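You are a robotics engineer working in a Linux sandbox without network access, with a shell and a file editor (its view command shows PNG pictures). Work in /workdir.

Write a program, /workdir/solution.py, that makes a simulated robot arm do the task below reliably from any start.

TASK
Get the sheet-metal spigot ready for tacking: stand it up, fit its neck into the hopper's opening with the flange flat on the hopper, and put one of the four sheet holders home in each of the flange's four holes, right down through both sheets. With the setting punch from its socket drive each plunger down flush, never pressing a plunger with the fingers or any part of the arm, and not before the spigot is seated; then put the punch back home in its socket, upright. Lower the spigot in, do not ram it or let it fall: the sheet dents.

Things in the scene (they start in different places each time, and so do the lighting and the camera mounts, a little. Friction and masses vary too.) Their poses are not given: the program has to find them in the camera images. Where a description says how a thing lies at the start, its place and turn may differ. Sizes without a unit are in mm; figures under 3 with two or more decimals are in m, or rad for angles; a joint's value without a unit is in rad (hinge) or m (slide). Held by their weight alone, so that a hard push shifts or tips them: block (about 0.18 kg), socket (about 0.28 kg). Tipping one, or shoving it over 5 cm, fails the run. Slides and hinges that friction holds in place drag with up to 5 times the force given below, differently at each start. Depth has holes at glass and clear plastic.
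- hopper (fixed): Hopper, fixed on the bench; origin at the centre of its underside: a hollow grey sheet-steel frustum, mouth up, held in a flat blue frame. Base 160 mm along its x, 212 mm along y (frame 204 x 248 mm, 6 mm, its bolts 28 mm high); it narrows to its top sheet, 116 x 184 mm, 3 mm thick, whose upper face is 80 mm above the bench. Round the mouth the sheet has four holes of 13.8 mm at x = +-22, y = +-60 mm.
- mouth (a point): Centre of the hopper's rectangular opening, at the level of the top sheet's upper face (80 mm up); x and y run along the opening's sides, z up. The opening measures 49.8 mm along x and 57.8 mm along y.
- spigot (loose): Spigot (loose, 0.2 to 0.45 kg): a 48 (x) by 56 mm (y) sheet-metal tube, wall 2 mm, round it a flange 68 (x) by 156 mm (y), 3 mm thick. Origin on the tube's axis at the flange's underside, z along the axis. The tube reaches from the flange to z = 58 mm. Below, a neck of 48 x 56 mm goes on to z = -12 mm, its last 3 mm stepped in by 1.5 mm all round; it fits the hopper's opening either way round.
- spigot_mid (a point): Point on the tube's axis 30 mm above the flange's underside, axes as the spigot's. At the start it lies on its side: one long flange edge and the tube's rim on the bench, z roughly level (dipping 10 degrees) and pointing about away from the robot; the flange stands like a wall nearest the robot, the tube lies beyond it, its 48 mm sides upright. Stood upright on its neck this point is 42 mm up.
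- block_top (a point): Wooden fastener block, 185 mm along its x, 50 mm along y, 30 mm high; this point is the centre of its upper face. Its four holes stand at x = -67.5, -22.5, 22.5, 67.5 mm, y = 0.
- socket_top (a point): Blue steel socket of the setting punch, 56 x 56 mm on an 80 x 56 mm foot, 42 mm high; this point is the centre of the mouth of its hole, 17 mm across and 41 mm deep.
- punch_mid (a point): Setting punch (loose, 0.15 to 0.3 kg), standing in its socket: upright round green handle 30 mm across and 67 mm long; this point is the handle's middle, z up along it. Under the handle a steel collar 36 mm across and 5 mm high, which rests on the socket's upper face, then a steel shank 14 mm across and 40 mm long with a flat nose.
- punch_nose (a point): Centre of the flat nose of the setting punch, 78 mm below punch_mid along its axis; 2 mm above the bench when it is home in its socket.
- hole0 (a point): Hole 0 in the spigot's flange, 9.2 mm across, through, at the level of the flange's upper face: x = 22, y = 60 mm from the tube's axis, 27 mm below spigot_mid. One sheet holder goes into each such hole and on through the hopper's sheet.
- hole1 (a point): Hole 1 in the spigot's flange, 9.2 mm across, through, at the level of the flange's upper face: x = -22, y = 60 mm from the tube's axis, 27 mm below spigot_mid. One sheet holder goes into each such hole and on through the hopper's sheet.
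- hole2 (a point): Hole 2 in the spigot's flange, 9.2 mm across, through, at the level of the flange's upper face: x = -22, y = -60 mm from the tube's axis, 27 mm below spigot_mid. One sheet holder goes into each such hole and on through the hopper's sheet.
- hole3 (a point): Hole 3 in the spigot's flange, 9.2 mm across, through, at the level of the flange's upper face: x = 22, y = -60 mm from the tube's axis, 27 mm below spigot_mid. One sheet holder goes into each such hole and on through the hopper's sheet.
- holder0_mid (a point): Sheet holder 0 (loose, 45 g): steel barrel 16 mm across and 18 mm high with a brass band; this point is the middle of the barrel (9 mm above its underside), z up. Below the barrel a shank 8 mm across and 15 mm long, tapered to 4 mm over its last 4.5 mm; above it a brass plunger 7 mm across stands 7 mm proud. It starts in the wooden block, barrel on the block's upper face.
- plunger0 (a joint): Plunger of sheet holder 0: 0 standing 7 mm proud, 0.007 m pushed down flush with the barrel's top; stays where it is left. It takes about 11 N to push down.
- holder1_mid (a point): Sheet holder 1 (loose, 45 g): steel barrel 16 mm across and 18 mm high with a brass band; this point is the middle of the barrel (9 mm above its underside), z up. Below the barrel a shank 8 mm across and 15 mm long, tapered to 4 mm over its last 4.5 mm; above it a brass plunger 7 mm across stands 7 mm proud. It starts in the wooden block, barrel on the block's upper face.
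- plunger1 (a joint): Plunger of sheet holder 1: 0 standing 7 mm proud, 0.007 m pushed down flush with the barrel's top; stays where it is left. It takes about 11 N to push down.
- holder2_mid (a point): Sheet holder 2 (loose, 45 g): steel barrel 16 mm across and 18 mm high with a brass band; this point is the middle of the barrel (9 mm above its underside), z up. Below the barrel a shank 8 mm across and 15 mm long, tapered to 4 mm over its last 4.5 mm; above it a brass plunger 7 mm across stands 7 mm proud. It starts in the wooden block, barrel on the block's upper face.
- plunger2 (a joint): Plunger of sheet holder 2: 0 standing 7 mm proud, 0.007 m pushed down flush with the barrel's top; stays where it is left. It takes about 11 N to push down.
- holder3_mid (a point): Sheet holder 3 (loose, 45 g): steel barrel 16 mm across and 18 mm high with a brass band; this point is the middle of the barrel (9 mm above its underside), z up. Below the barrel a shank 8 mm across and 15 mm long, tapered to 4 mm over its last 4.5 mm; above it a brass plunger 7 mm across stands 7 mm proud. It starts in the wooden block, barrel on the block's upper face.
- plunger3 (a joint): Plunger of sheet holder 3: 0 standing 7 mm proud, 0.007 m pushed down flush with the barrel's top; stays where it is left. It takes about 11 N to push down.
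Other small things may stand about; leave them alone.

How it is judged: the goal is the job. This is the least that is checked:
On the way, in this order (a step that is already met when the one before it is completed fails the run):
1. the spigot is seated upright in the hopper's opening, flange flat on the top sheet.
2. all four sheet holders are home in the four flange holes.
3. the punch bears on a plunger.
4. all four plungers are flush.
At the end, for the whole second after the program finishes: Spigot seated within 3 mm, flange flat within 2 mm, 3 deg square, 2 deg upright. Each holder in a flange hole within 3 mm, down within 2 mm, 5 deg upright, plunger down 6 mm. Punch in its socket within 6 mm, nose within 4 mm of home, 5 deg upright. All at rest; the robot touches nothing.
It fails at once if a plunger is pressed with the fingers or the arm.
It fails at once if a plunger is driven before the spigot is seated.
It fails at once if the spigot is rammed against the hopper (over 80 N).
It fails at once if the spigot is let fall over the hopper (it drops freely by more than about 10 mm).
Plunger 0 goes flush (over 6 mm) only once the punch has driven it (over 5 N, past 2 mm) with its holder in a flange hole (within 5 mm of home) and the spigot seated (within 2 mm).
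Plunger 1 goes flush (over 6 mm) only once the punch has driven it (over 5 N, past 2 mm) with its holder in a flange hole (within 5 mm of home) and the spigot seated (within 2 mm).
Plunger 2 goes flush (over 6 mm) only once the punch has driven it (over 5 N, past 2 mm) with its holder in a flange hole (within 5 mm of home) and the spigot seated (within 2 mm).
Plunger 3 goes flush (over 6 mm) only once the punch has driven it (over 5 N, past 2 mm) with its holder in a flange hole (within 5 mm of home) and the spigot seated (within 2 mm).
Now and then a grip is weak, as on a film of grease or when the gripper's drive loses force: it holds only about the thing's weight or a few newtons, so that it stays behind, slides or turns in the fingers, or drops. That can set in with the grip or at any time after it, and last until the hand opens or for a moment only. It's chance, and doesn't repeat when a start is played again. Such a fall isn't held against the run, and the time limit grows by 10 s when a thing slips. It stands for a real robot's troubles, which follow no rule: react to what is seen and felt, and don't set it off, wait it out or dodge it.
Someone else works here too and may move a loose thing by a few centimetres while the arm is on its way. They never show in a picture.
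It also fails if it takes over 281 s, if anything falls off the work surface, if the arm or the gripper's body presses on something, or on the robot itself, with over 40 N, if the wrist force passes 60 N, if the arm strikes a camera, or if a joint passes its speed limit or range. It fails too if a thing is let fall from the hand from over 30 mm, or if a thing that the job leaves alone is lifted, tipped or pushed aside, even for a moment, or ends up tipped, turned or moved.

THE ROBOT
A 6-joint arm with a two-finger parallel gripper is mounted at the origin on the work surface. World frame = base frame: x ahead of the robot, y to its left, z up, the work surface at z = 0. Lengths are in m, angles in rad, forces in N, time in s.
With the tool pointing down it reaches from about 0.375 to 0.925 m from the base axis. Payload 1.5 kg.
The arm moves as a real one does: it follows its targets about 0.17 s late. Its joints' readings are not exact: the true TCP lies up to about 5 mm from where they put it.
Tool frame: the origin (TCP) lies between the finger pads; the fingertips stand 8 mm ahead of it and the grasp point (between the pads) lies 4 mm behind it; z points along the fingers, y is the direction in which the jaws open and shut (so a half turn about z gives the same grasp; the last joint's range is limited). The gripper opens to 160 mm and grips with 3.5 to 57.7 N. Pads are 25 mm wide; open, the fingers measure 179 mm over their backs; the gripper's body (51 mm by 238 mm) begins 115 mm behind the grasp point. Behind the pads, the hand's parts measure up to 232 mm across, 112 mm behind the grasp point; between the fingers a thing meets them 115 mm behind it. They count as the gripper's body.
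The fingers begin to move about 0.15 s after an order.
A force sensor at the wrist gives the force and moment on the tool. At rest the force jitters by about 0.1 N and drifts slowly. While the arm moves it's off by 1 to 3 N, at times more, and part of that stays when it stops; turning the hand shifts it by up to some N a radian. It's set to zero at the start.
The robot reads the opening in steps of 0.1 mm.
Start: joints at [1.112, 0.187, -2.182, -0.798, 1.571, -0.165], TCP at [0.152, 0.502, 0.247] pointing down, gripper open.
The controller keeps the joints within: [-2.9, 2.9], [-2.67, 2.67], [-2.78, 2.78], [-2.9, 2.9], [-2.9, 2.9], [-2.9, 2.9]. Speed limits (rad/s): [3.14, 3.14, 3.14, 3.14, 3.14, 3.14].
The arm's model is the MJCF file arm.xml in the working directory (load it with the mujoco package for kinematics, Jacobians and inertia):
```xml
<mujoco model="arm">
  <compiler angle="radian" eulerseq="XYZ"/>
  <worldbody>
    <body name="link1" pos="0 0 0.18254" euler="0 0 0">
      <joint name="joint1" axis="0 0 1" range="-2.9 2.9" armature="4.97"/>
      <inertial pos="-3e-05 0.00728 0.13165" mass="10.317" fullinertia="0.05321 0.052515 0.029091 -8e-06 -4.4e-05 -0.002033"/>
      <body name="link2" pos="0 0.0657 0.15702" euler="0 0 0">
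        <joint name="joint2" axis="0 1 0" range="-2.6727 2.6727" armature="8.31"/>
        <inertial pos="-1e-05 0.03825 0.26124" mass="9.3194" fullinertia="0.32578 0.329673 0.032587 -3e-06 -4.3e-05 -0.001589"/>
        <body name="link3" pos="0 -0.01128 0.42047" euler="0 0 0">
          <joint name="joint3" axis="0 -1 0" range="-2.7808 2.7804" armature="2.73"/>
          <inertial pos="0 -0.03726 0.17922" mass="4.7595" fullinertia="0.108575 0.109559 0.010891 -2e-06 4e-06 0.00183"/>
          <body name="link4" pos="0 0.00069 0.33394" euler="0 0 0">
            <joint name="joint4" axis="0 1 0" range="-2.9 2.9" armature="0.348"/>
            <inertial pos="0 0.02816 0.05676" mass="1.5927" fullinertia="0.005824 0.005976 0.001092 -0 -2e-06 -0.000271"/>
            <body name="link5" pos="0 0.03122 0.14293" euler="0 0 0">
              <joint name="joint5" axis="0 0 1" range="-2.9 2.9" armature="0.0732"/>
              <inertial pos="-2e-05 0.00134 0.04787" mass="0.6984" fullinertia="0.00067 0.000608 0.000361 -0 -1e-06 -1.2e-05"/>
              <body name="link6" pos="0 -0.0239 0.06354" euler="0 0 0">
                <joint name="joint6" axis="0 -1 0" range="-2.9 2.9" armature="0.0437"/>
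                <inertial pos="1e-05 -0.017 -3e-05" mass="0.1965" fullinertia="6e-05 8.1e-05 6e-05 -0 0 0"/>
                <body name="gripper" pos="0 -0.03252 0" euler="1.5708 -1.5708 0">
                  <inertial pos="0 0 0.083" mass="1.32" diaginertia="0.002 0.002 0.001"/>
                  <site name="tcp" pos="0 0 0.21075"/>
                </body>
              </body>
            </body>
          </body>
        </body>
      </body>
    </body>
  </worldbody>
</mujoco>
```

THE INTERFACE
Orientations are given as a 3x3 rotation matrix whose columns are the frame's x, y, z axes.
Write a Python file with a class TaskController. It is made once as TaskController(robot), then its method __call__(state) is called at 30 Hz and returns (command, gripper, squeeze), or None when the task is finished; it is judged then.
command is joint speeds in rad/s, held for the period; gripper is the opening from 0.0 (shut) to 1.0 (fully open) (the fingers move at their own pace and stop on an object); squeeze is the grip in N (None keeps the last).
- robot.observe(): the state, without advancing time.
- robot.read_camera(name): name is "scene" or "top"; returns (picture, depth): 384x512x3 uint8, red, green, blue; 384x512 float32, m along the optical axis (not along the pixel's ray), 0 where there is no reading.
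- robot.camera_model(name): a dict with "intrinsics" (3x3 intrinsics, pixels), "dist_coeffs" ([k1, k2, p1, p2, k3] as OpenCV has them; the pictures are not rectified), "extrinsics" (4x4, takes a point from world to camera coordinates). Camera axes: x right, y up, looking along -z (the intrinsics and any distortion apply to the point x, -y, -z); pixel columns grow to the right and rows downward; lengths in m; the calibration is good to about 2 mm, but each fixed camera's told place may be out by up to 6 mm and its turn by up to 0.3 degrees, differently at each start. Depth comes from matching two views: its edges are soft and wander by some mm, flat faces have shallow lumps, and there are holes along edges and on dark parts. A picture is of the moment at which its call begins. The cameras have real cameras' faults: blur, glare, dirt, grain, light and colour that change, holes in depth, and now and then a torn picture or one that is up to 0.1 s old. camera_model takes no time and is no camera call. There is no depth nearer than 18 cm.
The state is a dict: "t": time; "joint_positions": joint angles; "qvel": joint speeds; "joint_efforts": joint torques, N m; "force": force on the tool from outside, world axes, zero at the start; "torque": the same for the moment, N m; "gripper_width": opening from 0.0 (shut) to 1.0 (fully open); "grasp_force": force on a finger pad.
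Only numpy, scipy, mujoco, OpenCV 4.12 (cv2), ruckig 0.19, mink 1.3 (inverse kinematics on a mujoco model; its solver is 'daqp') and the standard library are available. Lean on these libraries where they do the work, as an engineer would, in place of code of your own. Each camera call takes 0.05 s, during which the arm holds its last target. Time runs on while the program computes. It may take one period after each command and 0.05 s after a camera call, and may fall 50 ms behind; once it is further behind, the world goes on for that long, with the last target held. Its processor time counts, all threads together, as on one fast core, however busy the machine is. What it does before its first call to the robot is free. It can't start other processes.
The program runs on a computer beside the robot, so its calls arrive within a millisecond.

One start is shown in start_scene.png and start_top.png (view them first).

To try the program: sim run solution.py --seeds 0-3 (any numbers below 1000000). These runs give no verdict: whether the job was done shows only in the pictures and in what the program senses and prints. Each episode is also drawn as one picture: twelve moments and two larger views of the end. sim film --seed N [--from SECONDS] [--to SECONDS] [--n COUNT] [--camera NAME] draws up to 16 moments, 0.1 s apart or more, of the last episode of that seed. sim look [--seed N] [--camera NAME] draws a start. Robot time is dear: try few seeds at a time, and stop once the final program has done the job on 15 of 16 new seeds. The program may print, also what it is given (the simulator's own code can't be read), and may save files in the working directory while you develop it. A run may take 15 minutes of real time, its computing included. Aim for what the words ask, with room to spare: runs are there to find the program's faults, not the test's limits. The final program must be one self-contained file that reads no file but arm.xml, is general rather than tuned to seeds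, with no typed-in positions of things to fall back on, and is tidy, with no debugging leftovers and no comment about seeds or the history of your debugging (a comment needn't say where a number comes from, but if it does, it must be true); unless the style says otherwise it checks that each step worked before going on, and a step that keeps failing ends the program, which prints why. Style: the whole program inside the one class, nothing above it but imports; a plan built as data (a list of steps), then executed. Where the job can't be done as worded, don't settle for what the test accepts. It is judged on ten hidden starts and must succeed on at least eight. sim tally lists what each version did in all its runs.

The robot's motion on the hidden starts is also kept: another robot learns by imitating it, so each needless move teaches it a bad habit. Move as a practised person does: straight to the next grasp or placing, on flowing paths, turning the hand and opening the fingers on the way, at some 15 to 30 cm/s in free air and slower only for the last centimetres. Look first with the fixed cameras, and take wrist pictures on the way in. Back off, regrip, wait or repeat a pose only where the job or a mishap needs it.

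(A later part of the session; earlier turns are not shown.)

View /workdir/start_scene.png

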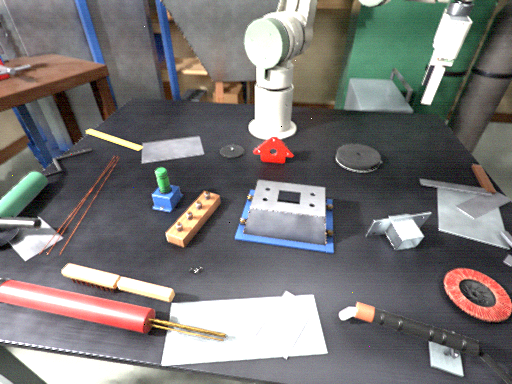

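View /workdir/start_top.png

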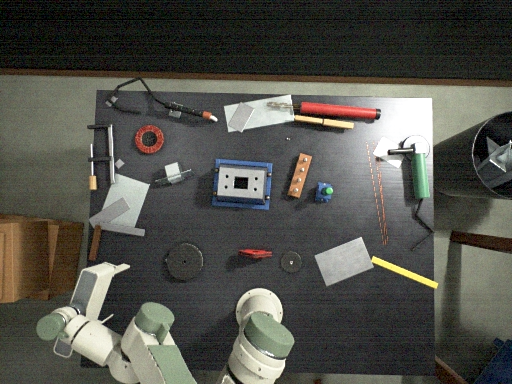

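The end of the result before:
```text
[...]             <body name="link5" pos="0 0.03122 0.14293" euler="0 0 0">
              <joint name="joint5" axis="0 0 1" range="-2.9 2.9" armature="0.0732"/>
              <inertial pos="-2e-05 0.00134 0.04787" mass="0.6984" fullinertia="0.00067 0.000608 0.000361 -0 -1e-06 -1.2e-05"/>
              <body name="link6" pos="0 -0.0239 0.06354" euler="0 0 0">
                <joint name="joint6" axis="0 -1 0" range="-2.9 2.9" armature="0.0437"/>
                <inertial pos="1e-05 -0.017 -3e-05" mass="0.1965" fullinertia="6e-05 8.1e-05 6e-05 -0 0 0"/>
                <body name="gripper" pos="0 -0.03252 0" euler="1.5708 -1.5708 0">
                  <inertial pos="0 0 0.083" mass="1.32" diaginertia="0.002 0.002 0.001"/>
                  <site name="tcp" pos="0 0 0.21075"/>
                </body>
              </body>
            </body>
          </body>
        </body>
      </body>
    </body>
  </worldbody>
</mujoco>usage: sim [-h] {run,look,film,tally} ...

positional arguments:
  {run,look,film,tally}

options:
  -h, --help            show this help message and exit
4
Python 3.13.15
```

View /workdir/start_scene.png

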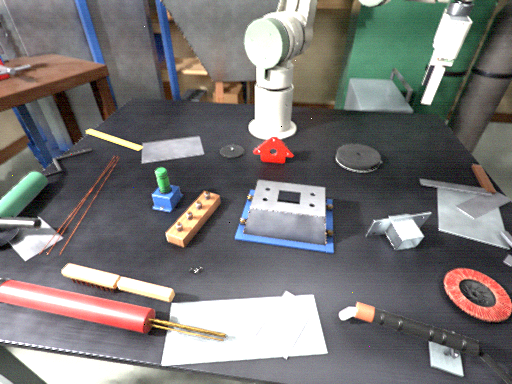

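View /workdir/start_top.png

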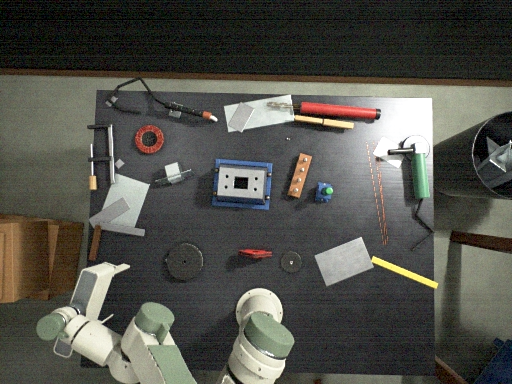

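```bash
cd /workdir && for c in run look film tally; do sim $c --help; done; ls -la pics; sim tally; python -c "import numpy, scipy, mujoco, cv2, ruckig, mink; print(mujoco.__version__, scipy.__version__, numpy.__version__)"; python -c "import matplotlib; print('mpl')"; pip list 2>/dev/null
```

```text
usage: sim run [-h] [--seeds SEEDS] [--film] program

positional arguments:
  program

options:
  -h, --help     show this help message and exit
  --seeds SEEDS
  --film
usage: sim look [-h] [--seed SEED] [--camera CAMERA]

options:
  -h, --help       show this help message and exit
  --seed SEED
  --camera CAMERA
usage: sim film [-h] [--seed SEED] [--from START] [--to STOP] [--n N]
                [--camera CAMERA]

options:
  -h, --help       show this help message and exit
  --seed SEED
  --from START
  --to STOP
  --n N
  --camera CAMERA
usage: sim tally [-h] [program]

positional arguments:
  program

options:
  -h, --help  show this help message and exit
total 8
drwxr-xr-x 2 agent agent 4096 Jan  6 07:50 .
drwxr-xr-x 3 agent agent 4096 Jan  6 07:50 ..
no runs yet
3.10.0 1.16.1 2.3.5
Traceback (most recent call last):
  File "<string>", line 1, in <module>
    import matplotlib; print('mpl')
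    ^^^^^^^^^^^^^^^^^
ModuleNotFoundError: No module named 'matplotlib'
```

```bash
cd /workdir && mkdir -p dev data && cat > dev/cap.py <<'E'
import numpy as np, pickle, hashlib
class TaskController:
    def __init__(s, robot):
        s.r=robot; d={}
        for n in ("scene","top"):
            d[n+"_m"]=robot.camera_model(n); d[n]=[]
        for i in range(8):
            for n in ("scene","top"): d[n].append(robot.read_camera(n))
        d["s"]=robot.observe()
        h=hashlib.md5(np.array(d["top_m"]["extrinsics"]).tobytes()).hexdigest()[:6]
        pickle.dump(d,open(f"/workdir/data/cap_{h}.pkl","wb"))
        print(h); print(d["scene_m"],d["top_m"],d["s"])
    def __call__(s,st): return None
E
time sim run dev/cap.py --seeds 0-5; ls -la data pics
```

```text
seed 0: ran (2.1 s)
  peaks (forces smoothed over 0.04 s; joint_speed as a share of its limit): {'wrist_N': 0.43, 'joint_speed': 0.0}
  printed:
    c63174
    {'intrinsics': array([[294.144,   0.   , 255.5  ],
           [  0.   , 294.144, 191.5  ],
           [  0.   ,   0.   ,   1.   ]]), 'dist_coeffs': array([0., 0., 0., 0., 0.]), 'extrinsics': array([[-0.12677029,  0.99190869,  0.00681439,  0.04895732],
           [-0.64632409, -0.08781046,  0.75799373,  0.2877424 ],
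           [ 0.75245894,  0.09168678,  0.65222624, -1.25387154],
           [ 0.        ,  0.        ,  0.        ,  1.        ]])} {'intrinsics': array([[281.38666667,   0.        , 259.212     ],
           [  0.        , 281.38666667, 188.05466667],
           [  0.        ,   0.        ,   1.        ]]), 'dist_coeffs': array([0., 0., 0., 0., 0.]), 'extrinsics': array([[-0.00735217, -0.99997076,  0.00210338,  0.00649019],
           [ 0.99706807, -0.00717058,  0.07618297, -0.54103988],
           [-0.07616566,  0.00265733,  0.99709164, -1.17535017],
           [ 0.        ,  0.        ,  0.        ,  1.        ]])} {'t': 0.8, 'joint_positions': array([ 1.11177795,  0.1924369 , -2.18959898, -0.79173311,  1.57081145,
           -0.1652119 ]), 'qvel': array([-6.34741416e-05, -1.04101004e-03,  8.43970542e-04, -1.63782943e-03,
           -6.40553132e-04, -6.02586594e-04]), 'joint_efforts': array([-9.80887102e-02, -3.17180389e+01,  1.93368638e+01, -5.06708267e+00,
           -1.95914553e-02, -3.73520676e-02]), 'force': array([-0.30903535, -0.09103414, -0.13733761]), 'torque': array([-0.01324098,  0.01029343, -0.00569118]), 'grasp_force': 0.0, 'gripper_width': 0.999887471867967}
seed 1: ran (2.1 s)
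  peaks (forces smoothed over 0.04 s; joint_speed as a share of its limit): {'wrist_N': 0.43, 'joint_speed': 0.0}
  printed:
    f67607
    {'intrinsics': array([[294.144,   0.   , 255.5  ],
           [  0.   , 294.144, 191.5  ],
           [  0.   ,   0.   ,   1.   ]]), 'dist_coeffs': array([0., 0., 0., 0., 0.]), 'extrinsics': array([[-0.07728996,  0.99697728,  0.00790936,  0.01351163],
           [-0.62685405, -0.05476229,  0.77720981,  0.28148741],
           [ 0.77529366,  0.0551125 ,  0.62919183, -1.23948598],
           [ 0.        ,  0.        ,  0.        ,  1.        ]])} {'intrinsics': array([[281.38666667,   0.        , 259.212     ],
           [  0.        , 281.38666667, 188.05466667],
           [  0.        ,   0.        ,   1.        ]]), 'dist_coeffs': array([0., 0., 0., 0., 0.]), 'extrinsics': array([[-2.01301765e-02, -9.99794329e-01, -2.46482449e-03,
             2.80507672e-02],
           [ 9.96095617e-01, -2.02675339e-02,  8.59229210e-02,
            -5.36500623e-01],
           [-8.59552051e-02, -7.25557306e-04,  9.96298738e-01,
            -1.19244230e+00],
           [ 0.00000000e+00,  0.00000000e+00,  0.00000000e+00,
             1.00000000e+00]])} {'t': 0.8, 'joint_positions': array([ 1.1117795 ,  0.19248628, -2.18957445, -0.79172937,  1.57085348,
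           -0.16518043]), 'qvel': array([ 0.00015326, -0.00038094,  0.00106049, -0.00106147, -0.00037256,
           -0.00053387]), 'joint_efforts': array([-1.01990525e-01, -3.17188838e+01,  1.93692463e+01, -5.04875216e+00,
           -1.99359808e-02, -4.48812307e-02]), 'force': array([-0.0593577 , -0.01514027, -0.25484501]), 'torque': array([-0.03303307,  0.01030152,  0.00075574]), 'grasp_force': 0.0, 'gripper_width': 0.999887471867967}
seed 2: ran (2.17 s, 0.07 s of it while the program computed)
  peaks (forces smoothed over 0.04 s; joint_speed as a share of its limit): {'wrist_N': 0.43, 'joint_speed': 0.0}
  printed:
    962952
    {'intrinsics': array([[294.144,   0.   , 255.5  ],
           [  0.   , 294.144, 191.5  ],
           [  0.   ,   0.   ,   1.   ]]), 'dist_coeffs': array([0., 0., 0., 0., 0.]), 'extrinsics': array([[-0.13757421,  0.99033934, -0.01735903,  0.07217146],
           [-0.63756402, -0.07512855,  0.76672539,  0.29508178],
           [ 0.75801416,  0.11654913,  0.64174048, -1.26239582],
           [ 0.        ,  0.        ,  0.        ,  1.        ]])} {'intrinsics': array([[281.38666667,   0.        , 259.212     ],
           [  0.        , 281.38666667, 188.05466667],
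           [  0.        ,   0.        ,   1.        ]]), 'dist_coeffs': array([0., 0., 0., 0., 0.]), 'extrinsics': array([[ 0.01458596, -0.99955927,  0.02585573, -0.00527615],
           [ 0.99656937,  0.01663942,  0.08107175, -0.54342279],
           [-0.08146625,  0.02458452,  0.99637285, -1.1996637 ],
           [ 0.        ,  0.        ,  0.        ,  1.        ]])} {'t': 0.8, 'joint_positions': array([ 1.11181578,  0.19246328, -2.18959876, -0.79177286,  1.57086598,
           -0.16518114]), 'qvel': array([ 0.00010557, -0.00053966,  0.00085293, -0.00129018, -0.00061806,
           -0.00069771]), 'joint_efforts': array([-1.15489958e-01, -3.17339050e+01,  1.93420468e+01, -5.11068230e+00,
           -7.54001033e-03, -6.15094808e-02]), 'force': array([-0.17182422, -0.15681622, -0.09236536]), 'torque': array([-0.01284807,  0.01299212, -0.01426646]), 'grasp_force': 0.0, 'gripper_width': 0.999887471867967}
seed 3: ran (2.17 s, 0.07 s of it while the program computed)
  peaks (forces smoothed over 0.04 s; joint_speed as a share of its limit): {'wrist_N': 0.43, 'joint_speed': 0.0}
  printed:
    e9fcf0
    {'intrinsics': array([[294.144,   0.   , 255.5  ],
           [  0.   , 294.144, 191.5  ],
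           [  0.   ,   0.   ,   1.   ]]), 'dist_coeffs': array([0., 0., 0., 0., 0.]), 'extrinsics': array([[-0.11926763,  0.99284172, -0.00636739,  0.05959713],
           [-0.64097899, -0.07209841,  0.76416474,  0.29764291],
           [ 0.75823556,  0.09522148,  0.64498969, -1.26122986],
           [ 0.        ,  0.        ,  0.        ,  1.        ]])} {'intrinsics': array([[281.38666667,   0.        , 259.212     ],
           [  0.        , 281.38666667, 188.05466667],
           [  0.        ,   0.        ,   1.        ]]), 'dist_coeffs': array([0., 0., 0., 0., 0.]), 'extrinsics': array([[ 0.02340777, -0.99968624, -0.00891613,  0.01682207],
           [ 0.99841524,  0.0229196 ,  0.0513974 , -0.52034041],
           [-0.05117692, -0.01010509,  0.99863848, -1.21517569],
           [ 0.        ,  0.        ,  0.        ,  1.        ]])} {'t': 0.8, 'joint_positions': array([ 1.11182108,  0.19247601, -2.18958449, -0.79172191,  1.57085267,
           -0.16519495]), 'qvel': array([ 1.82184191e-04, -4.18205278e-04,  1.57477656e-03, -1.45165580e-03,
           -3.46946445e-04, -9.57182746e-05]), 'joint_efforts': array([-7.25555626e-02, -3.17206094e+01,  1.93713429e+01, -5.06437899e+00,
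           -3.30761911e-02, -1.54663894e-02]), 'force': array([-0.05857634, -0.22874527, -0.45121512]), 'torque': array([-0.0104911 , -0.0023156 , -0.01549793]), 'grasp_force': 0.0, 'gripper_width': 0.999887471867967}
seed 4: ran (2.1 s)
  peaks (forces smoothed over 0.04 s; joint_speed as a share of its limit): {'wrist_N': 0.43, 'joint_speed': 0.0}
  printed:
    6ff5ec
    {'intrinsics': array([[294.144,   0.   , 255.5  ],
           [  0.   , 294.144, 191.5  ],
           [  0.   ,   0.   ,   1.   ]]), 'dist_coeffs': array([0., 0., 0., 0., 0.]), 'extrinsics': array([[-0.10989919,  0.99391676, -0.00718675,  0.02397621],
           [-0.61756777, -0.06261654,  0.78402118,  0.25854918],
           [ 0.77880178,  0.0906016 ,  0.62069246, -1.27049648],
           [ 0.        ,  0.        ,  0.        ,  1.        ]])} {'intrinsics': array([[281.38666667,   0.        , 259.212     ],
           [  0.        , 281.38666667, 188.05466667],
           [  0.        ,   0.        ,   1.        ]]), 'dist_coeffs': array([0., 0., 0., 0., 0.]), 'extrinsics': array([[ 0.01203895, -0.99981568, -0.01495577,  0.01649256],
           [ 0.9959221 ,  0.01065199,  0.08958632, -0.5426669 ],
           [-0.0894105 , -0.01597331,  0.99586677, -1.19365593],
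           [ 0.        ,  0.        ,  0.        ,  1.        ]])} {'t': 0.8, 'joint_positions': array([ 1.11179845,  0.19244026, -2.18961103, -0.7917614 ,  1.57087287,
           -0.16522326]), 'qvel': array([ 2.96031693e-04, -3.15471248e-05,  9.04424325e-04, -1.37314993e-03,
           -7.26261084e-04, -7.67546831e-04]), 'joint_efforts': array([-1.40088048e-01, -3.16960912e+01,  1.93445272e+01, -5.05151200e+00,
            9.11822957e-03, -1.39563447e-02]), 'force': array([ 0.11959159, -0.15349239, -0.09099868]), 'torque': array([ 0.00288657, -0.00064748,  0.00482663]), 'grasp_force': 0.0, 'gripper_width': 0.999887471867967}
seed 5: ran (2.1 s)
  peaks (forces smoothed over 0.04 s; joint_speed as a share of its limit): {'wrist_N': 0.43, 'joint_speed': 0.0}
  printed:
    16480b
    {'intrinsics': array([[294.144,   0.   , 255.5  ],
           [  0.   , 294.144, 191.5  ],
           [  0.   ,   0.   ,   1.   ]]), 'dist_coeffs': array([0., 0., 0., 0., 0.]), 'extrinsics': array([[-0.13006781,  0.9913661 ,  0.01660214,  0.06004303],
           [-0.63498083, -0.09614658,  0.76652148,  0.28418828],
           [ 0.76149965,  0.08915773,  0.64200404, -1.25244434],
           [ 0.        ,  0.        ,  0.        ,  1.        ]])} {'intrinsics': array([[281.38666667,   0.        , 259.212     ],
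           [  0.        , 281.38666667, 188.05466667],
           [  0.        ,   0.        ,   1.        ]]), 'dist_coeffs': array([0., 0., 0., 0., 0.]), 'extrinsics': array([[-0.01619974, -0.99971514,  0.01752751,  0.01383285],
           [ 0.99733059, -0.01490787,  0.07148035, -0.52840841],
           [-0.07119869,  0.01863868,  0.997288  , -1.19095884],
           [ 0.        ,  0.        ,  0.        ,  1.        ]])} {'t': 0.8, 'joint_positions': array([ 1.11180159,  0.19244764, -2.18958908, -0.79175372,  1.57087813,
           -0.16522391]), 'qvel': array([ 0.00015038, -0.00043402,  0.00151646, -0.00110128, -0.00015031,
           -0.00077989]), 'joint_efforts': array([-1.11641430e-01, -3.17064337e+01,  1.93619082e+01, -5.08101139e+00,
           -2.97732733e-02, -9.58787508e-03]), 'force': array([-0.01794437, -0.13746307, -0.27871792]), 'torque': array([-0.0120728 ,  0.00847567,  0.00061098]), 'grasp_force': 0.0, 'gripper_width': 0.999887471867967}
6 run
data:
total 129056
drwxr-xr-x 2 agent agent     4096 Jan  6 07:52 .
drwxr-xr-x 5 agent agent     4096 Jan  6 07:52 ..
-rw-r--r-- 1 agent agent 22023055 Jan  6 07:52 cap_16480b.pkl
-rw-r--r-- 1 agent agent 22023055 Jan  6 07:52 cap_6ff5ec.pkl
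-rw-r--r-- 1 agent agent 22023055 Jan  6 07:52 cap_962952.pkl
-rw-r--r-- 1 agent agent 22023055 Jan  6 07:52 cap_c63174.pkl
-rw-r--r-- 1 agent agent 22023055 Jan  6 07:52 cap_e9fcf0.pkl
-rw-r--r-- 1 agent agent 22023055 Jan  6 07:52 cap_f67607.pkl

pics:
total 8
drwxr-xr-x 2 agent agent 4096 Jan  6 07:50 .
drwxr-xr-x 5 agent agent 4096 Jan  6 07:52 ..

real	0m28.616s
user	0m0.032s
sys	0m0.013s
```

```bash
cd /workdir && mkdir -p out && i=0; for h in c63174 f67607 962952 e9fcf0 6ff5ec 16480b; do mv data/cap_$h.pkl data/cap$i.pkl; i=$((i+1)); done
cat > dev/v1.py <<'E'
import numpy as np, pickle, cv2
def cloud(d,m):
    K=m["intrinsics"];E=np.linalg.inv(m["extrinsics"])
    v,u=np.mgrid[:384,:512]
    P=np.stack([(u-K[0,2])/K[0,0]*d,-(v-K[1,2])/K[1,1]*d,-d],-1)
    return P@E[:3,:3].T+E[:3,3]
for n,box in (("scene",(110,140,460,290)),("top",(130,130,370,230))):
    rows=[]
    for i in range(6):
        D=pickle.load(open(f"data/cap{i}.pkl","rb"))
        im=np.median([f[0] for f in D[n]],0).astype(np.uint8)
        ds=np.array([f[1] for f in D[n]]); d=ds.sum(0)/np.maximum((ds>0).sum(0),1)
        z=cloud(d,D[n+"_m"])[...,2]
        zc=cv2.applyColorMap(np.clip((z+.01)/.13*255,0,255).astype(np.uint8),cv2.COLORMAP_TURBO); zc[d==0]=0
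        x0,y0,x1,y1=box
        s=2.5 if n=="scene" else 3.5
        rows.append(cv2.resize(np.hstack([im[y0:y1,x0:x1,::-1],zc[y0:y1,x0:x1]]),None,fx=s,fy=s,interpolation=cv2.INTER_CUBIC))
        print(n,np.linalg.inv(D[n+"_m"]["extrinsics"])[:3,3])
    cv2.imwrite(f"out/{n}_a.png",np.vstack(rows[:3]));cv2.imwrite(f"out/{n}_b.png",np.vstack(rows[3:]))
E
python dev/v1.py
```

View /workdir/out/scene_a.png

View /workdir/out/top_a.png

View /workdir/out/scene_b.png

View /workdir/out/top_b.png

```text
scene [1.13566804 0.09166905 0.59936738]
scene [1.13846146 0.07025528 0.56099281]
scene [1.15497636 0.09782597 0.58513663]
scene [1.15420019 0.08238523 0.58641152]
scene [1.15177153 0.10746812 0.58605187]
scene [1.1419997  0.0794642  0.58524106]
top [0.44997999 0.00573372 1.2131362 ]
top [0.43247396 0.01630627 1.2341956 ]
top [0.44390336 0.03326158 1.239505  ]
top [0.45693308 0.01646332 1.24041533]
top [0.43353003 0.00320336 1.23758446]
top [0.44242725 0.02814937 1.22525732]
```

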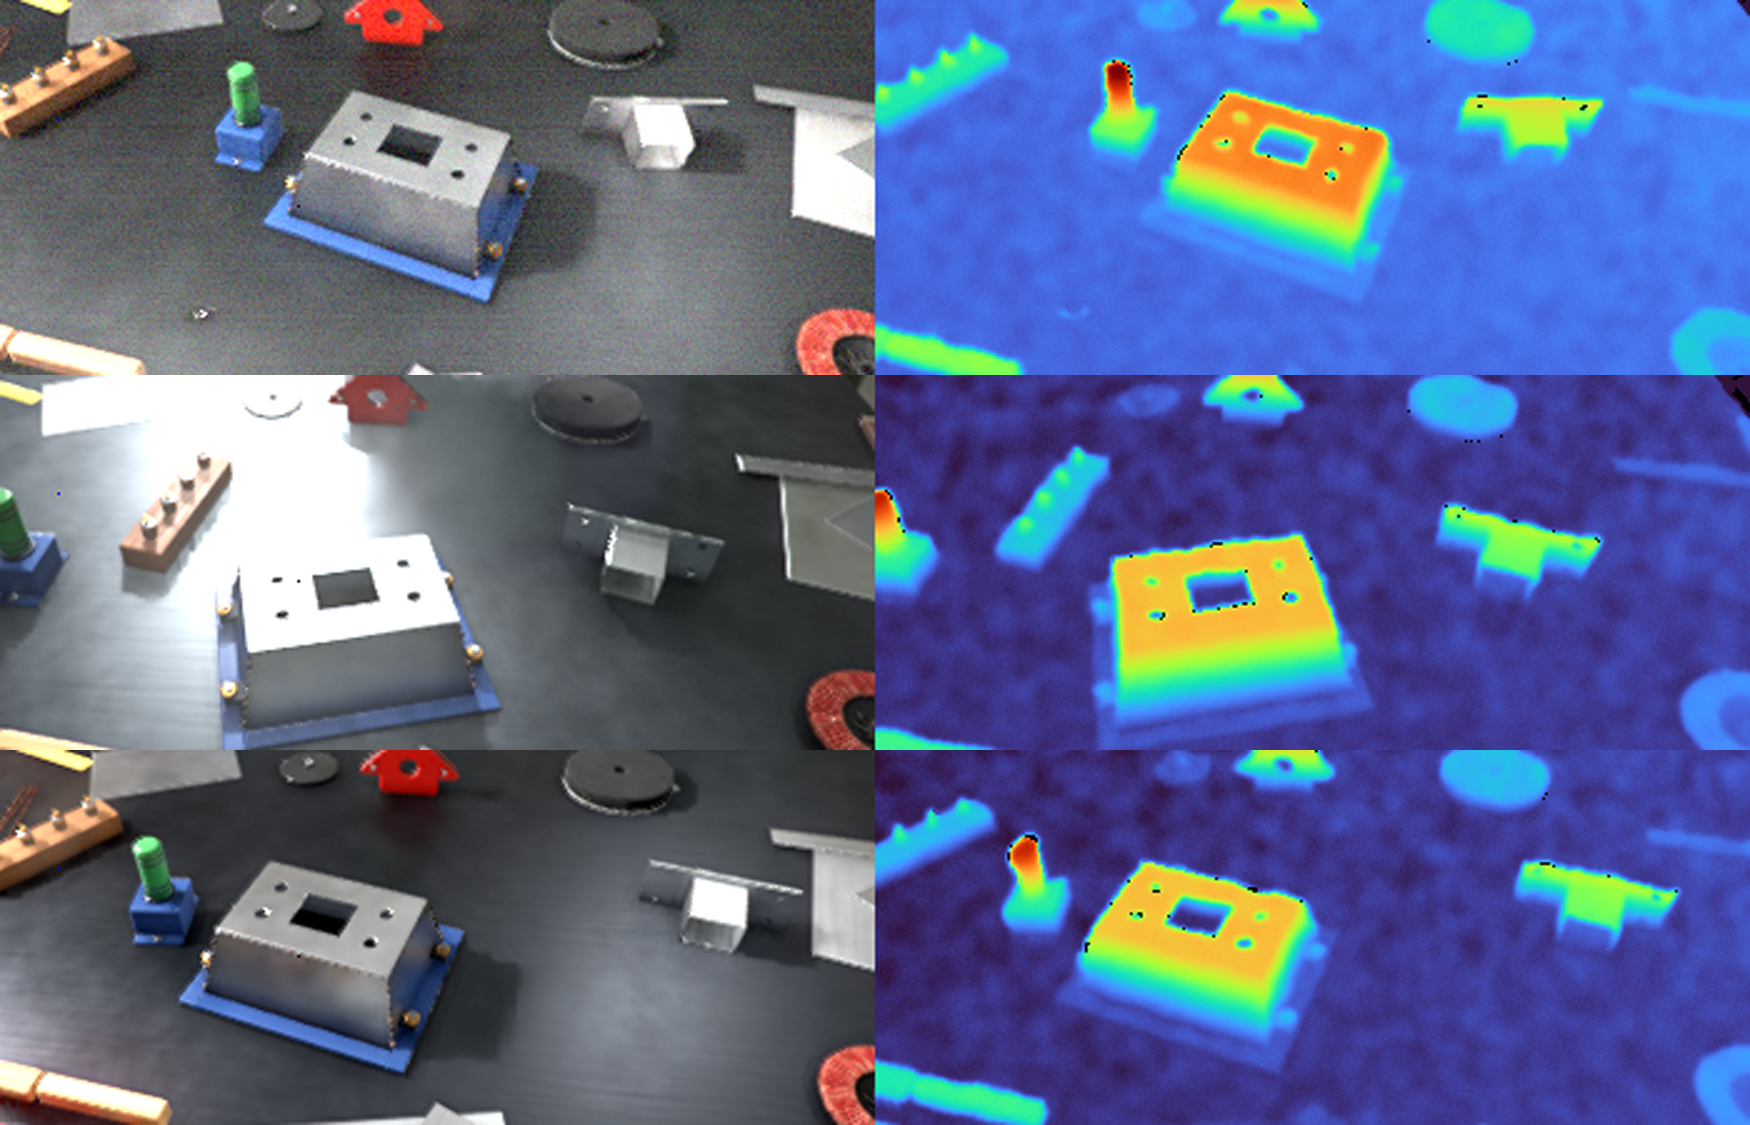

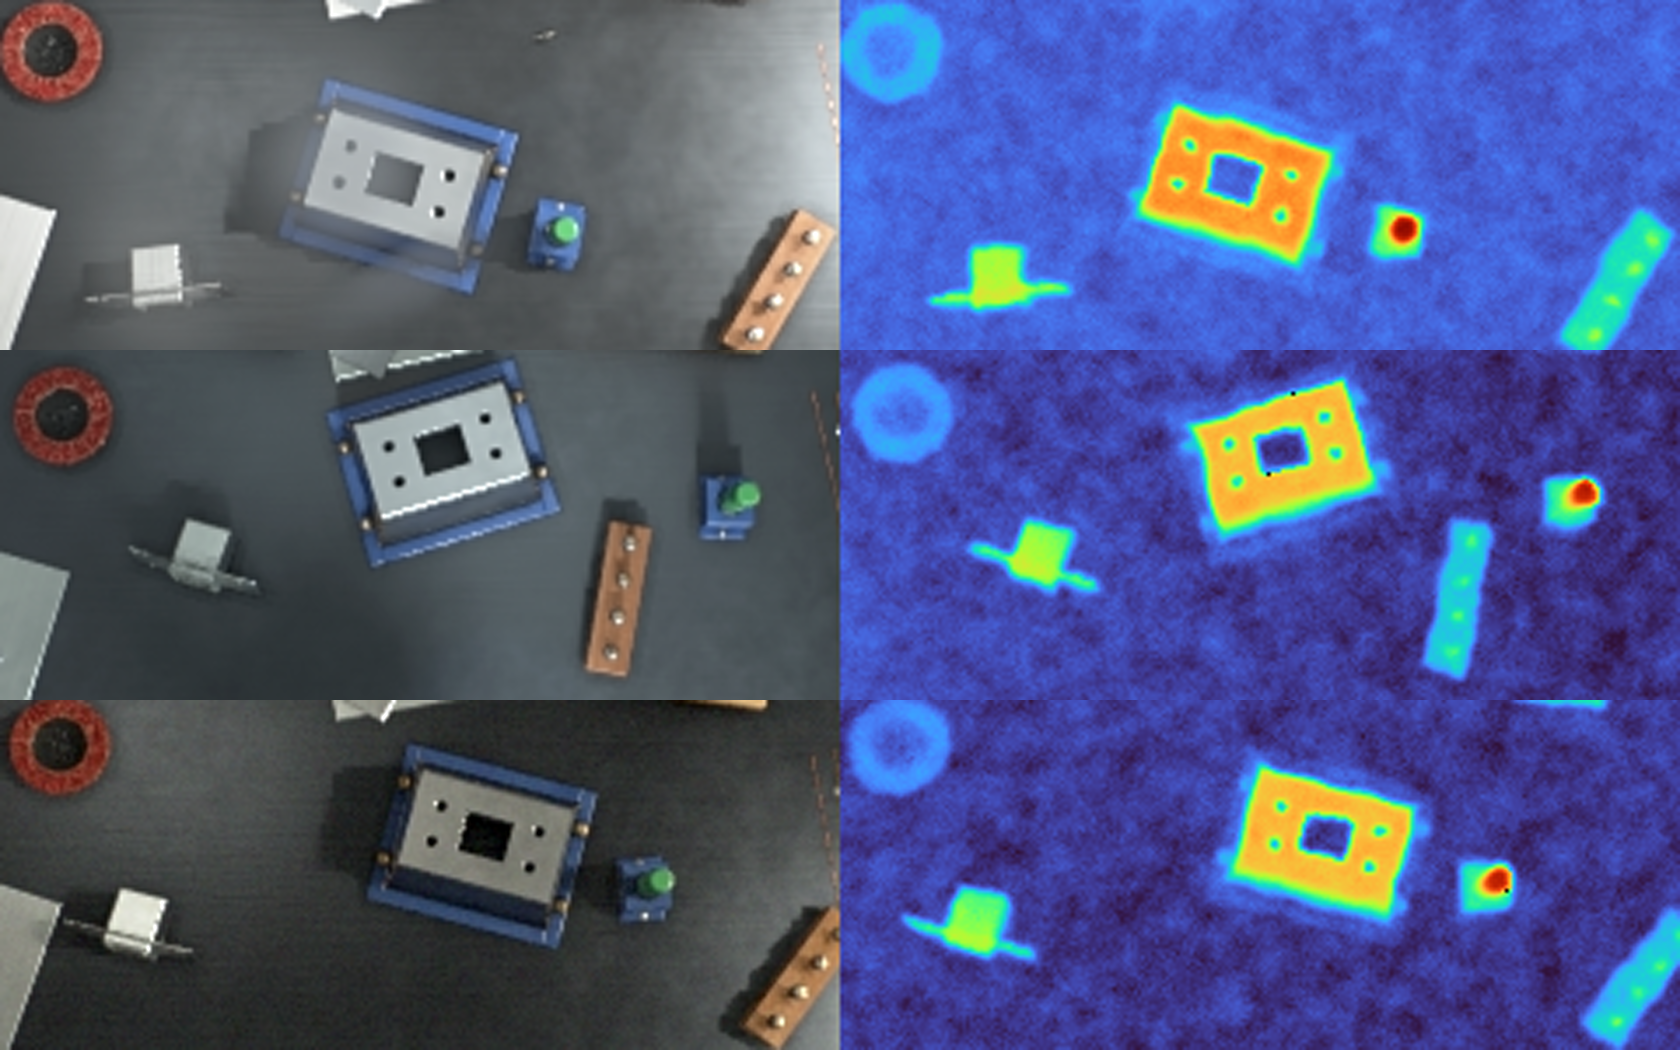

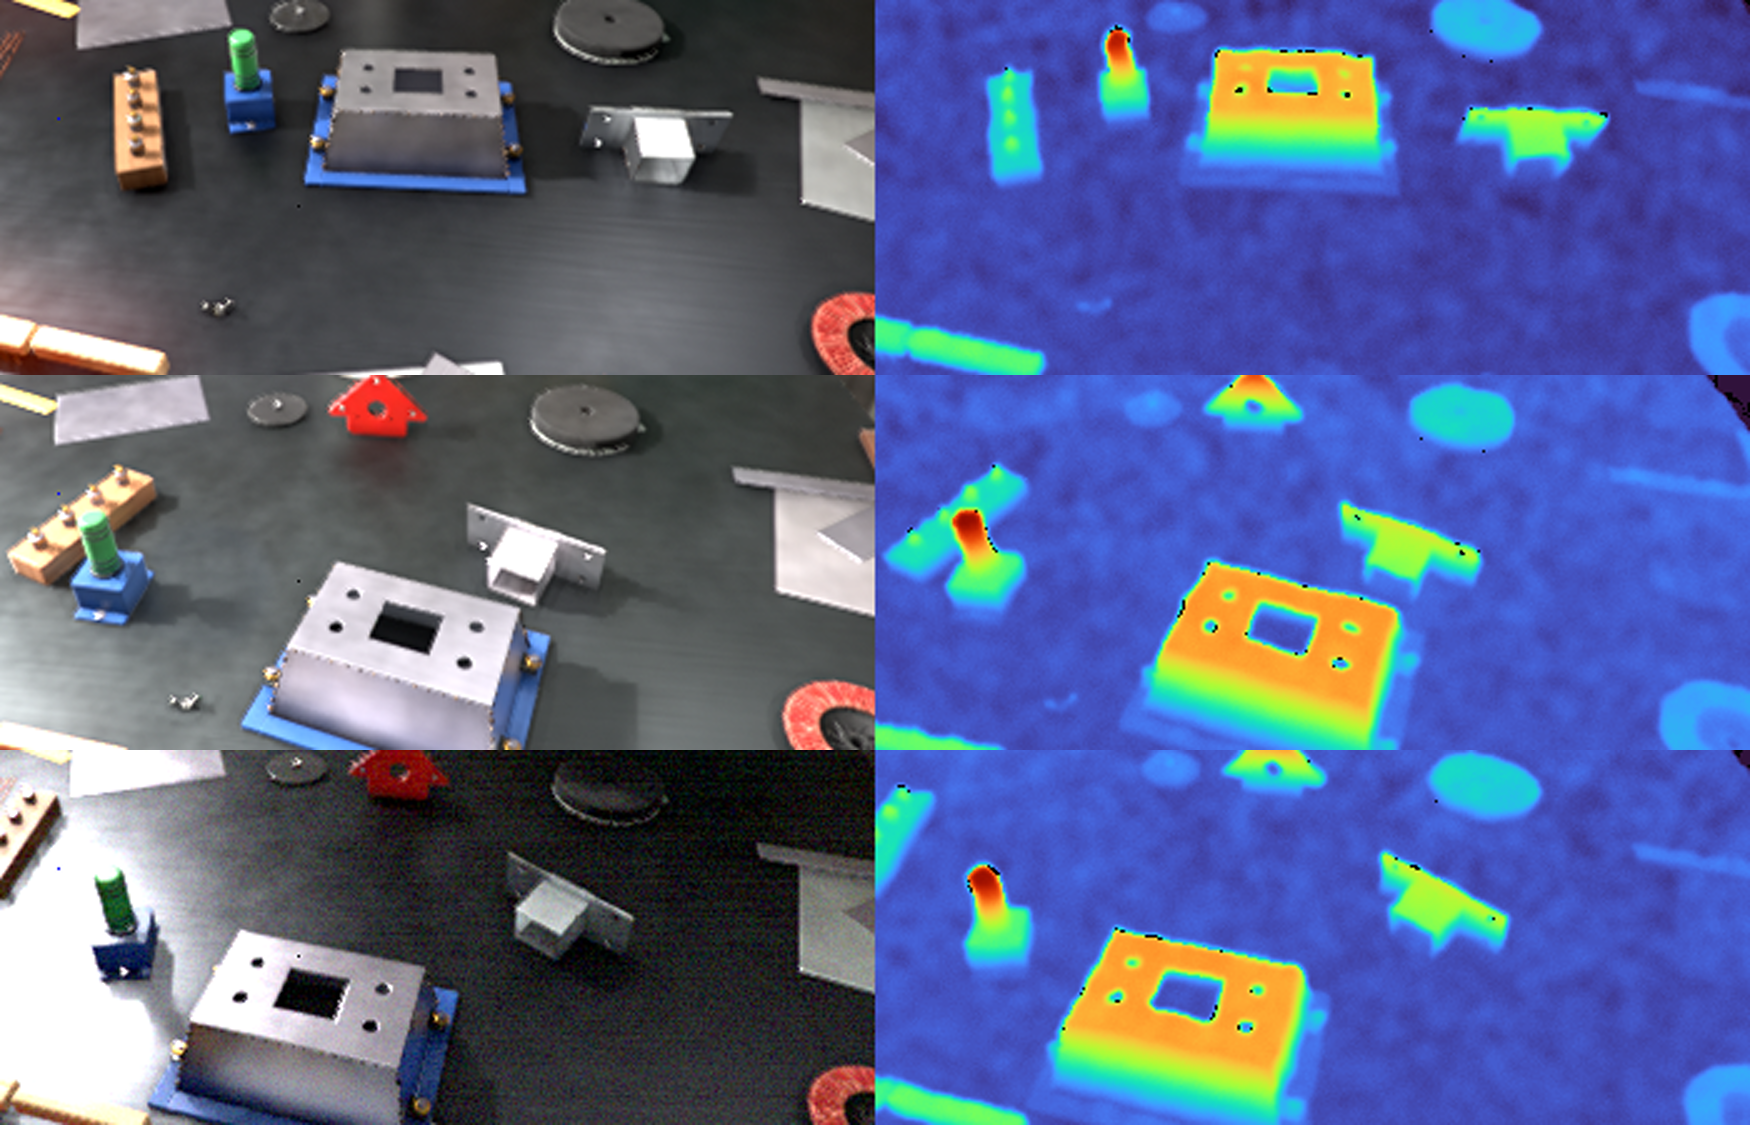

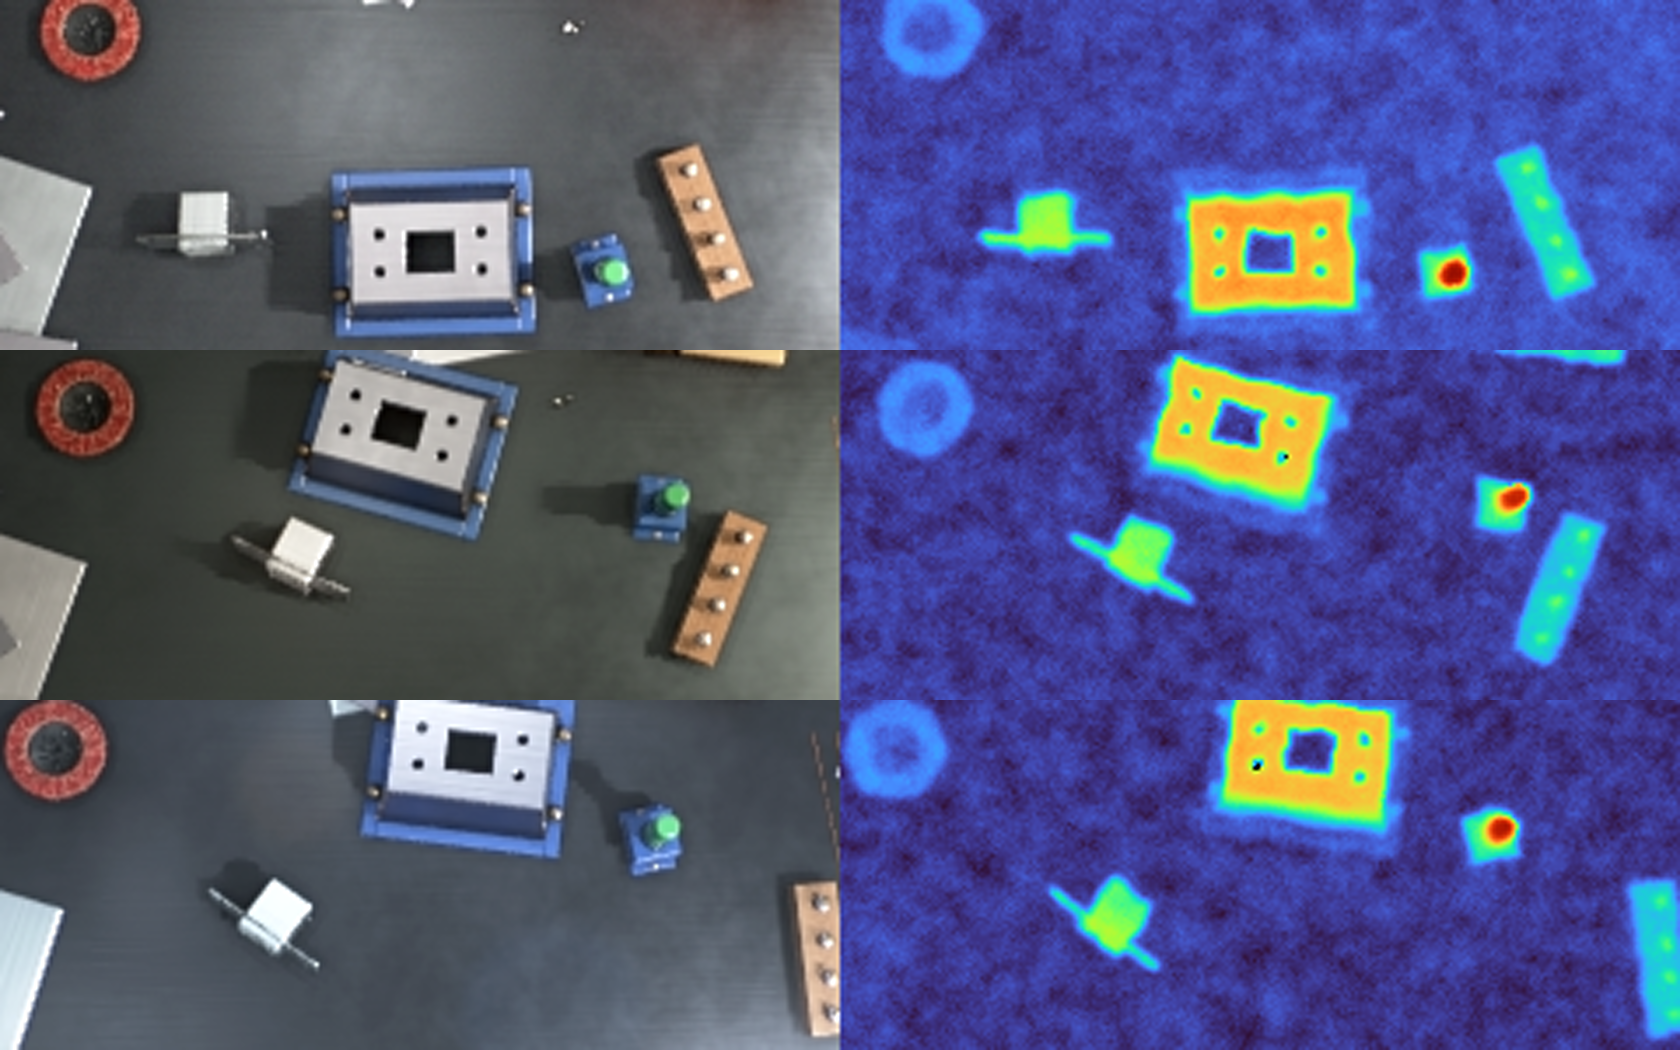

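```bash
cd /workdir && cat > dev/kin.py <<'E'
import numpy as np, mujoco
from scipy.spatial.transform import Rotation as Rot
M=mujoco.MjModel.from_xml_path("/workdir/arm.xml"); D=mujoco.MjData(M)
def fk(q):
    D.qpos[:]=q; mujoco.mj_kinematics(M,D); mujoco.mj_comPos(M,D)
    return D.site_xpos[0].copy(), D.site_xmat[0].reshape(3,3).copy()
def jac(q):
    fk(q); J=np.zeros((6,6)); mujoco.mj_jacSite(M,D,J[:3],J[3:],0); return J
def grav(q):
    D.qpos[:]=q; D.qvel[:]=0; mujoco.mj_forward(M,D); return D.qfrc_bias.copy()
def rot(h,t,s): return Rot.from_euler("ZYZ",[h,np.pi+t,s]).as_matrix()
def ik(p,R,q,n=30):
    q=q.copy()
    for i in range(n):
        a,B=fk(q); e=np.r_[p-a,Rot.from_matrix(R@B.T).as_rotvec()]
        if np.abs(e).max()<1e-6: break
        J=jac(q); d=np.linalg.solve(J.T@J+1e-6*np.eye(6),J.T@e); q+=d*min(1,.3/np.abs(d).max())
    return q
E
cat > dev/t.py <<'E'
import sys; sys.path.insert(0,"dev")
from kin import *
np.set_printoptions(precision=3,suppress=True)
q0=np.array([1.112, 0.187, -2.182, -0.798, 1.571, -0.165]);print(fk(q0),grav(q0))
print(Rot.from_matrix(fk(q0)[1]).as_euler("ZYZ"))
for p,h,t,s in [((.55,.3,.03),.3,.87,np.pi/2),((.55,.3,.03),.3,.87,0),((.55,.3,.03),.3,.87,np.pi),((.6,0,.11),0,0,0),((.6,0,.11),0,0,np.pi),((.53,0,.11),0,-.87,0),((.75,0,.11),0,-.87,0),((.65,0,.11),0,.87,0)]:
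    q=ik(np.array(p),rot(h,t,s),q0,100);print(p,h,t,s,q,fk(q)[0],fk(q)[1][:,2],D.xpos[4],D.xpos[6])
E
python dev/t.py; sim look --seed 0 --camera scene; ls pics
```

```text
(array([0.152, 0.502, 0.246]), array([[ 0.29 ,  0.957, -0.   ],
       [ 0.957, -0.29 , -0.   ],
       [-0.   , -0.   , -1.   ]])) [  0.    -30.821  19.812  -5.265   0.      0.   ]
[-2.822  3.141 -0.958]
(0.55, 0.3, 0.03) 0.3 0.87 1.5707963267948966 [ 0.346  1.174 -0.837  0.43   1.606 -1.541] [0.55 0.3  0.03] [-0.73  -0.226 -0.645] [0.63  0.286 0.36 ] [0.728 0.355 0.187]
(0.55, 0.3, 0.03) 0.3 0.87 0 [ 0.346  1.174 -0.837  0.43   1.606 -3.112] [0.55 0.3  0.03] [-0.73  -0.226 -0.645] [0.63  0.286 0.36 ] [0.728 0.355 0.187]
(0.55, 0.3, 0.03) 0.3 0.87 3.141592653589793 [ 0.346  1.174 -0.837  0.43   1.606  0.03 ] [0.55 0.3  0.03] [-0.73  -0.226 -0.645] [0.63  0.286 0.36 ] [0.728 0.355 0.187]
(0.6, 0, 0.11) 0 0 0 [-0.144  0.627 -2.08  -1.136  1.571 -3.286] [0.6  0.   0.11] [ 0. -0. -1.] [ 0.391 -0.001  0.377] [0.6   0.    0.353]
(0.6, 0, 0.11) 0 0 3.141592653589793 [-0.144  0.627 -2.08  -1.136  1.571 -0.144] [ 0.6  -0.    0.11] [ 0. -0. -1.] [ 0.391 -0.001  0.377] [0.6   0.    0.353]
(0.53, 0, 0.11) 0 -0.87 0 [-0.268  1.529 -2.423 -3.233  1.775 -3.317] [ 0.53 -0.    0.11] [ 0.764 -0.    -0.645] [0.186 0.006 0.127] [ 0.344 -0.     0.267]
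(0.75, 0, 0.11) 0 -0.87 0 [-0.159  1.282 -1.854 -2.429  1.692 -3.245] [ 0.75 -0.    0.11] [ 0.764 -0.    -0.645] [ 0.408 -0.01   0.125] [ 0.564 -0.     0.267]
(0.65, 0, 0.11) 0 0.87 0 [-0.101  1.176 -0.581  0.682  1.493 -3.207] [0.65 0.   0.11] [-0.764 -0.    -0.645] [ 0.718 -0.018  0.44 ] [ 0.836 -0.     0.267]
picture: /workdir/pics/look_1.png
look_1.png
```

```bash
cd /workdir && cat > dev/exp1.py <<'E'
import numpy as np, pickle, sys, mujoco
from scipy.spatial.transform import Rotation as Rot
exec(open("/workdir/dev/kin.py").read())
class TaskController:
    def __init__(s, robot):
        s.r=robot; s.log=[]; s.pics=[]; s.g=1.0
        s.st=robot.observe(); s.q=np.array(s.st["joint_positions"]); s.gen=s.run()
        s.m={n:robot.camera_model(n) for n in ("scene","top")}
        s.x=np.r_[fk(s.q)[0],0,0,0]; s.x[3]=np.arctan2(-fk(s.q)[1][0,1],fk(s.q)[1][1,1])%(2*np.pi)-np.pi; s.x[5]=np.pi
    def __call__(s,st):
        s.st=st
        try: next(s.gen)
        except StopIteration:
            pickle.dump((s.log,s.pics,s.m),open("/workdir/data/exp1.pkl","wb")); return None
        q=ik(s.x[:3],rot(*s.x[3:]),s.q); v=np.clip((q-s.q)*30,-2,2); s.q=s.q+v/30
        s.log.append((st,s.q.copy(),s.x.copy(),s.g))
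        return v,s.g,20.
    def mv(s,x,T):
        a=s.x.copy(); n=int(T*30)
        for i in range(1,n+1):
            u=i/n; s.x=a+(np.array(x)-a)*(10*u**3-15*u**4+6*u**5); yield
    def wait(s,T):
        for i in range(int(T*30)): yield
    def pic(s,k=3):
        s.pics.append((s.st,{n:[s.r.read_camera(n) for i in range(k)] for n in s.m}))
    def run(s):
        print(s.x)
        yield from s.wait(.5); s.pic()
        yield from s.mv([.72,.27,.15,0,0,np.pi],2); yield from s.wait(1); s.pic()
        s.g=.2; yield from s.wait(1.5); s.pic()
        yield from s.mv([.72,.27,.03,0,0,np.pi],1); yield from s.wait(1); s.pic()
        f0=s.st["force"][2]
        while s.st["force"][2]-f0<6 and s.x[2]>-.01:
            s.x[2]-=.01/30; yield
        yield from s.wait(1); s.pic()
        for d in ([0,0,-.001],[.001,0,0],[-.001,0,0],[0,.001,0],[0,-.001,0],[.005,0,0],[0,.005,0]):
            yield from s.mv(s.x+np.r_[d,0,0,0],.3); yield from s.wait(.4)
        yield from s.mv([.72,.27,.2,0,0,np.pi],1)
        yield from s.mv([.6,.0,.17,0,-.7,np.pi],2); yield from s.wait(1); s.pic()
        yield from s.mv([.6,.0,.15,0,0,np.pi],1.5); yield from s.wait(1); s.pic()
        yield from s.mv([.6,.0,.15,1.4,0,np.pi],1.5); yield from s.wait(1); s.pic()
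        yield from s.mv([.55,-.35,.13,0,0,np.pi],2); yield from s.wait(1); s.pic()
E
sim run dev/exp1.py --seeds 0; ls pics
```

```text
seed 0: stopped at 16.25 s: the force at the wrist passed 60 N (16.25 s)
  peaks (forces smoothed over 0.04 s; joint_speed as a share of its limit): {'wrist_N': 60.46, 'joint_speed': 0.3}
  printed:
    [0.14932718 0.49700638 0.23910648 1.2769879  0.         3.14159265]
seed 0 drawn, picture: /workdir/pics/film_7_0.png
1 run
film_7_0.png
look_1.png
```

View /workdir/pics/film_7_0.png

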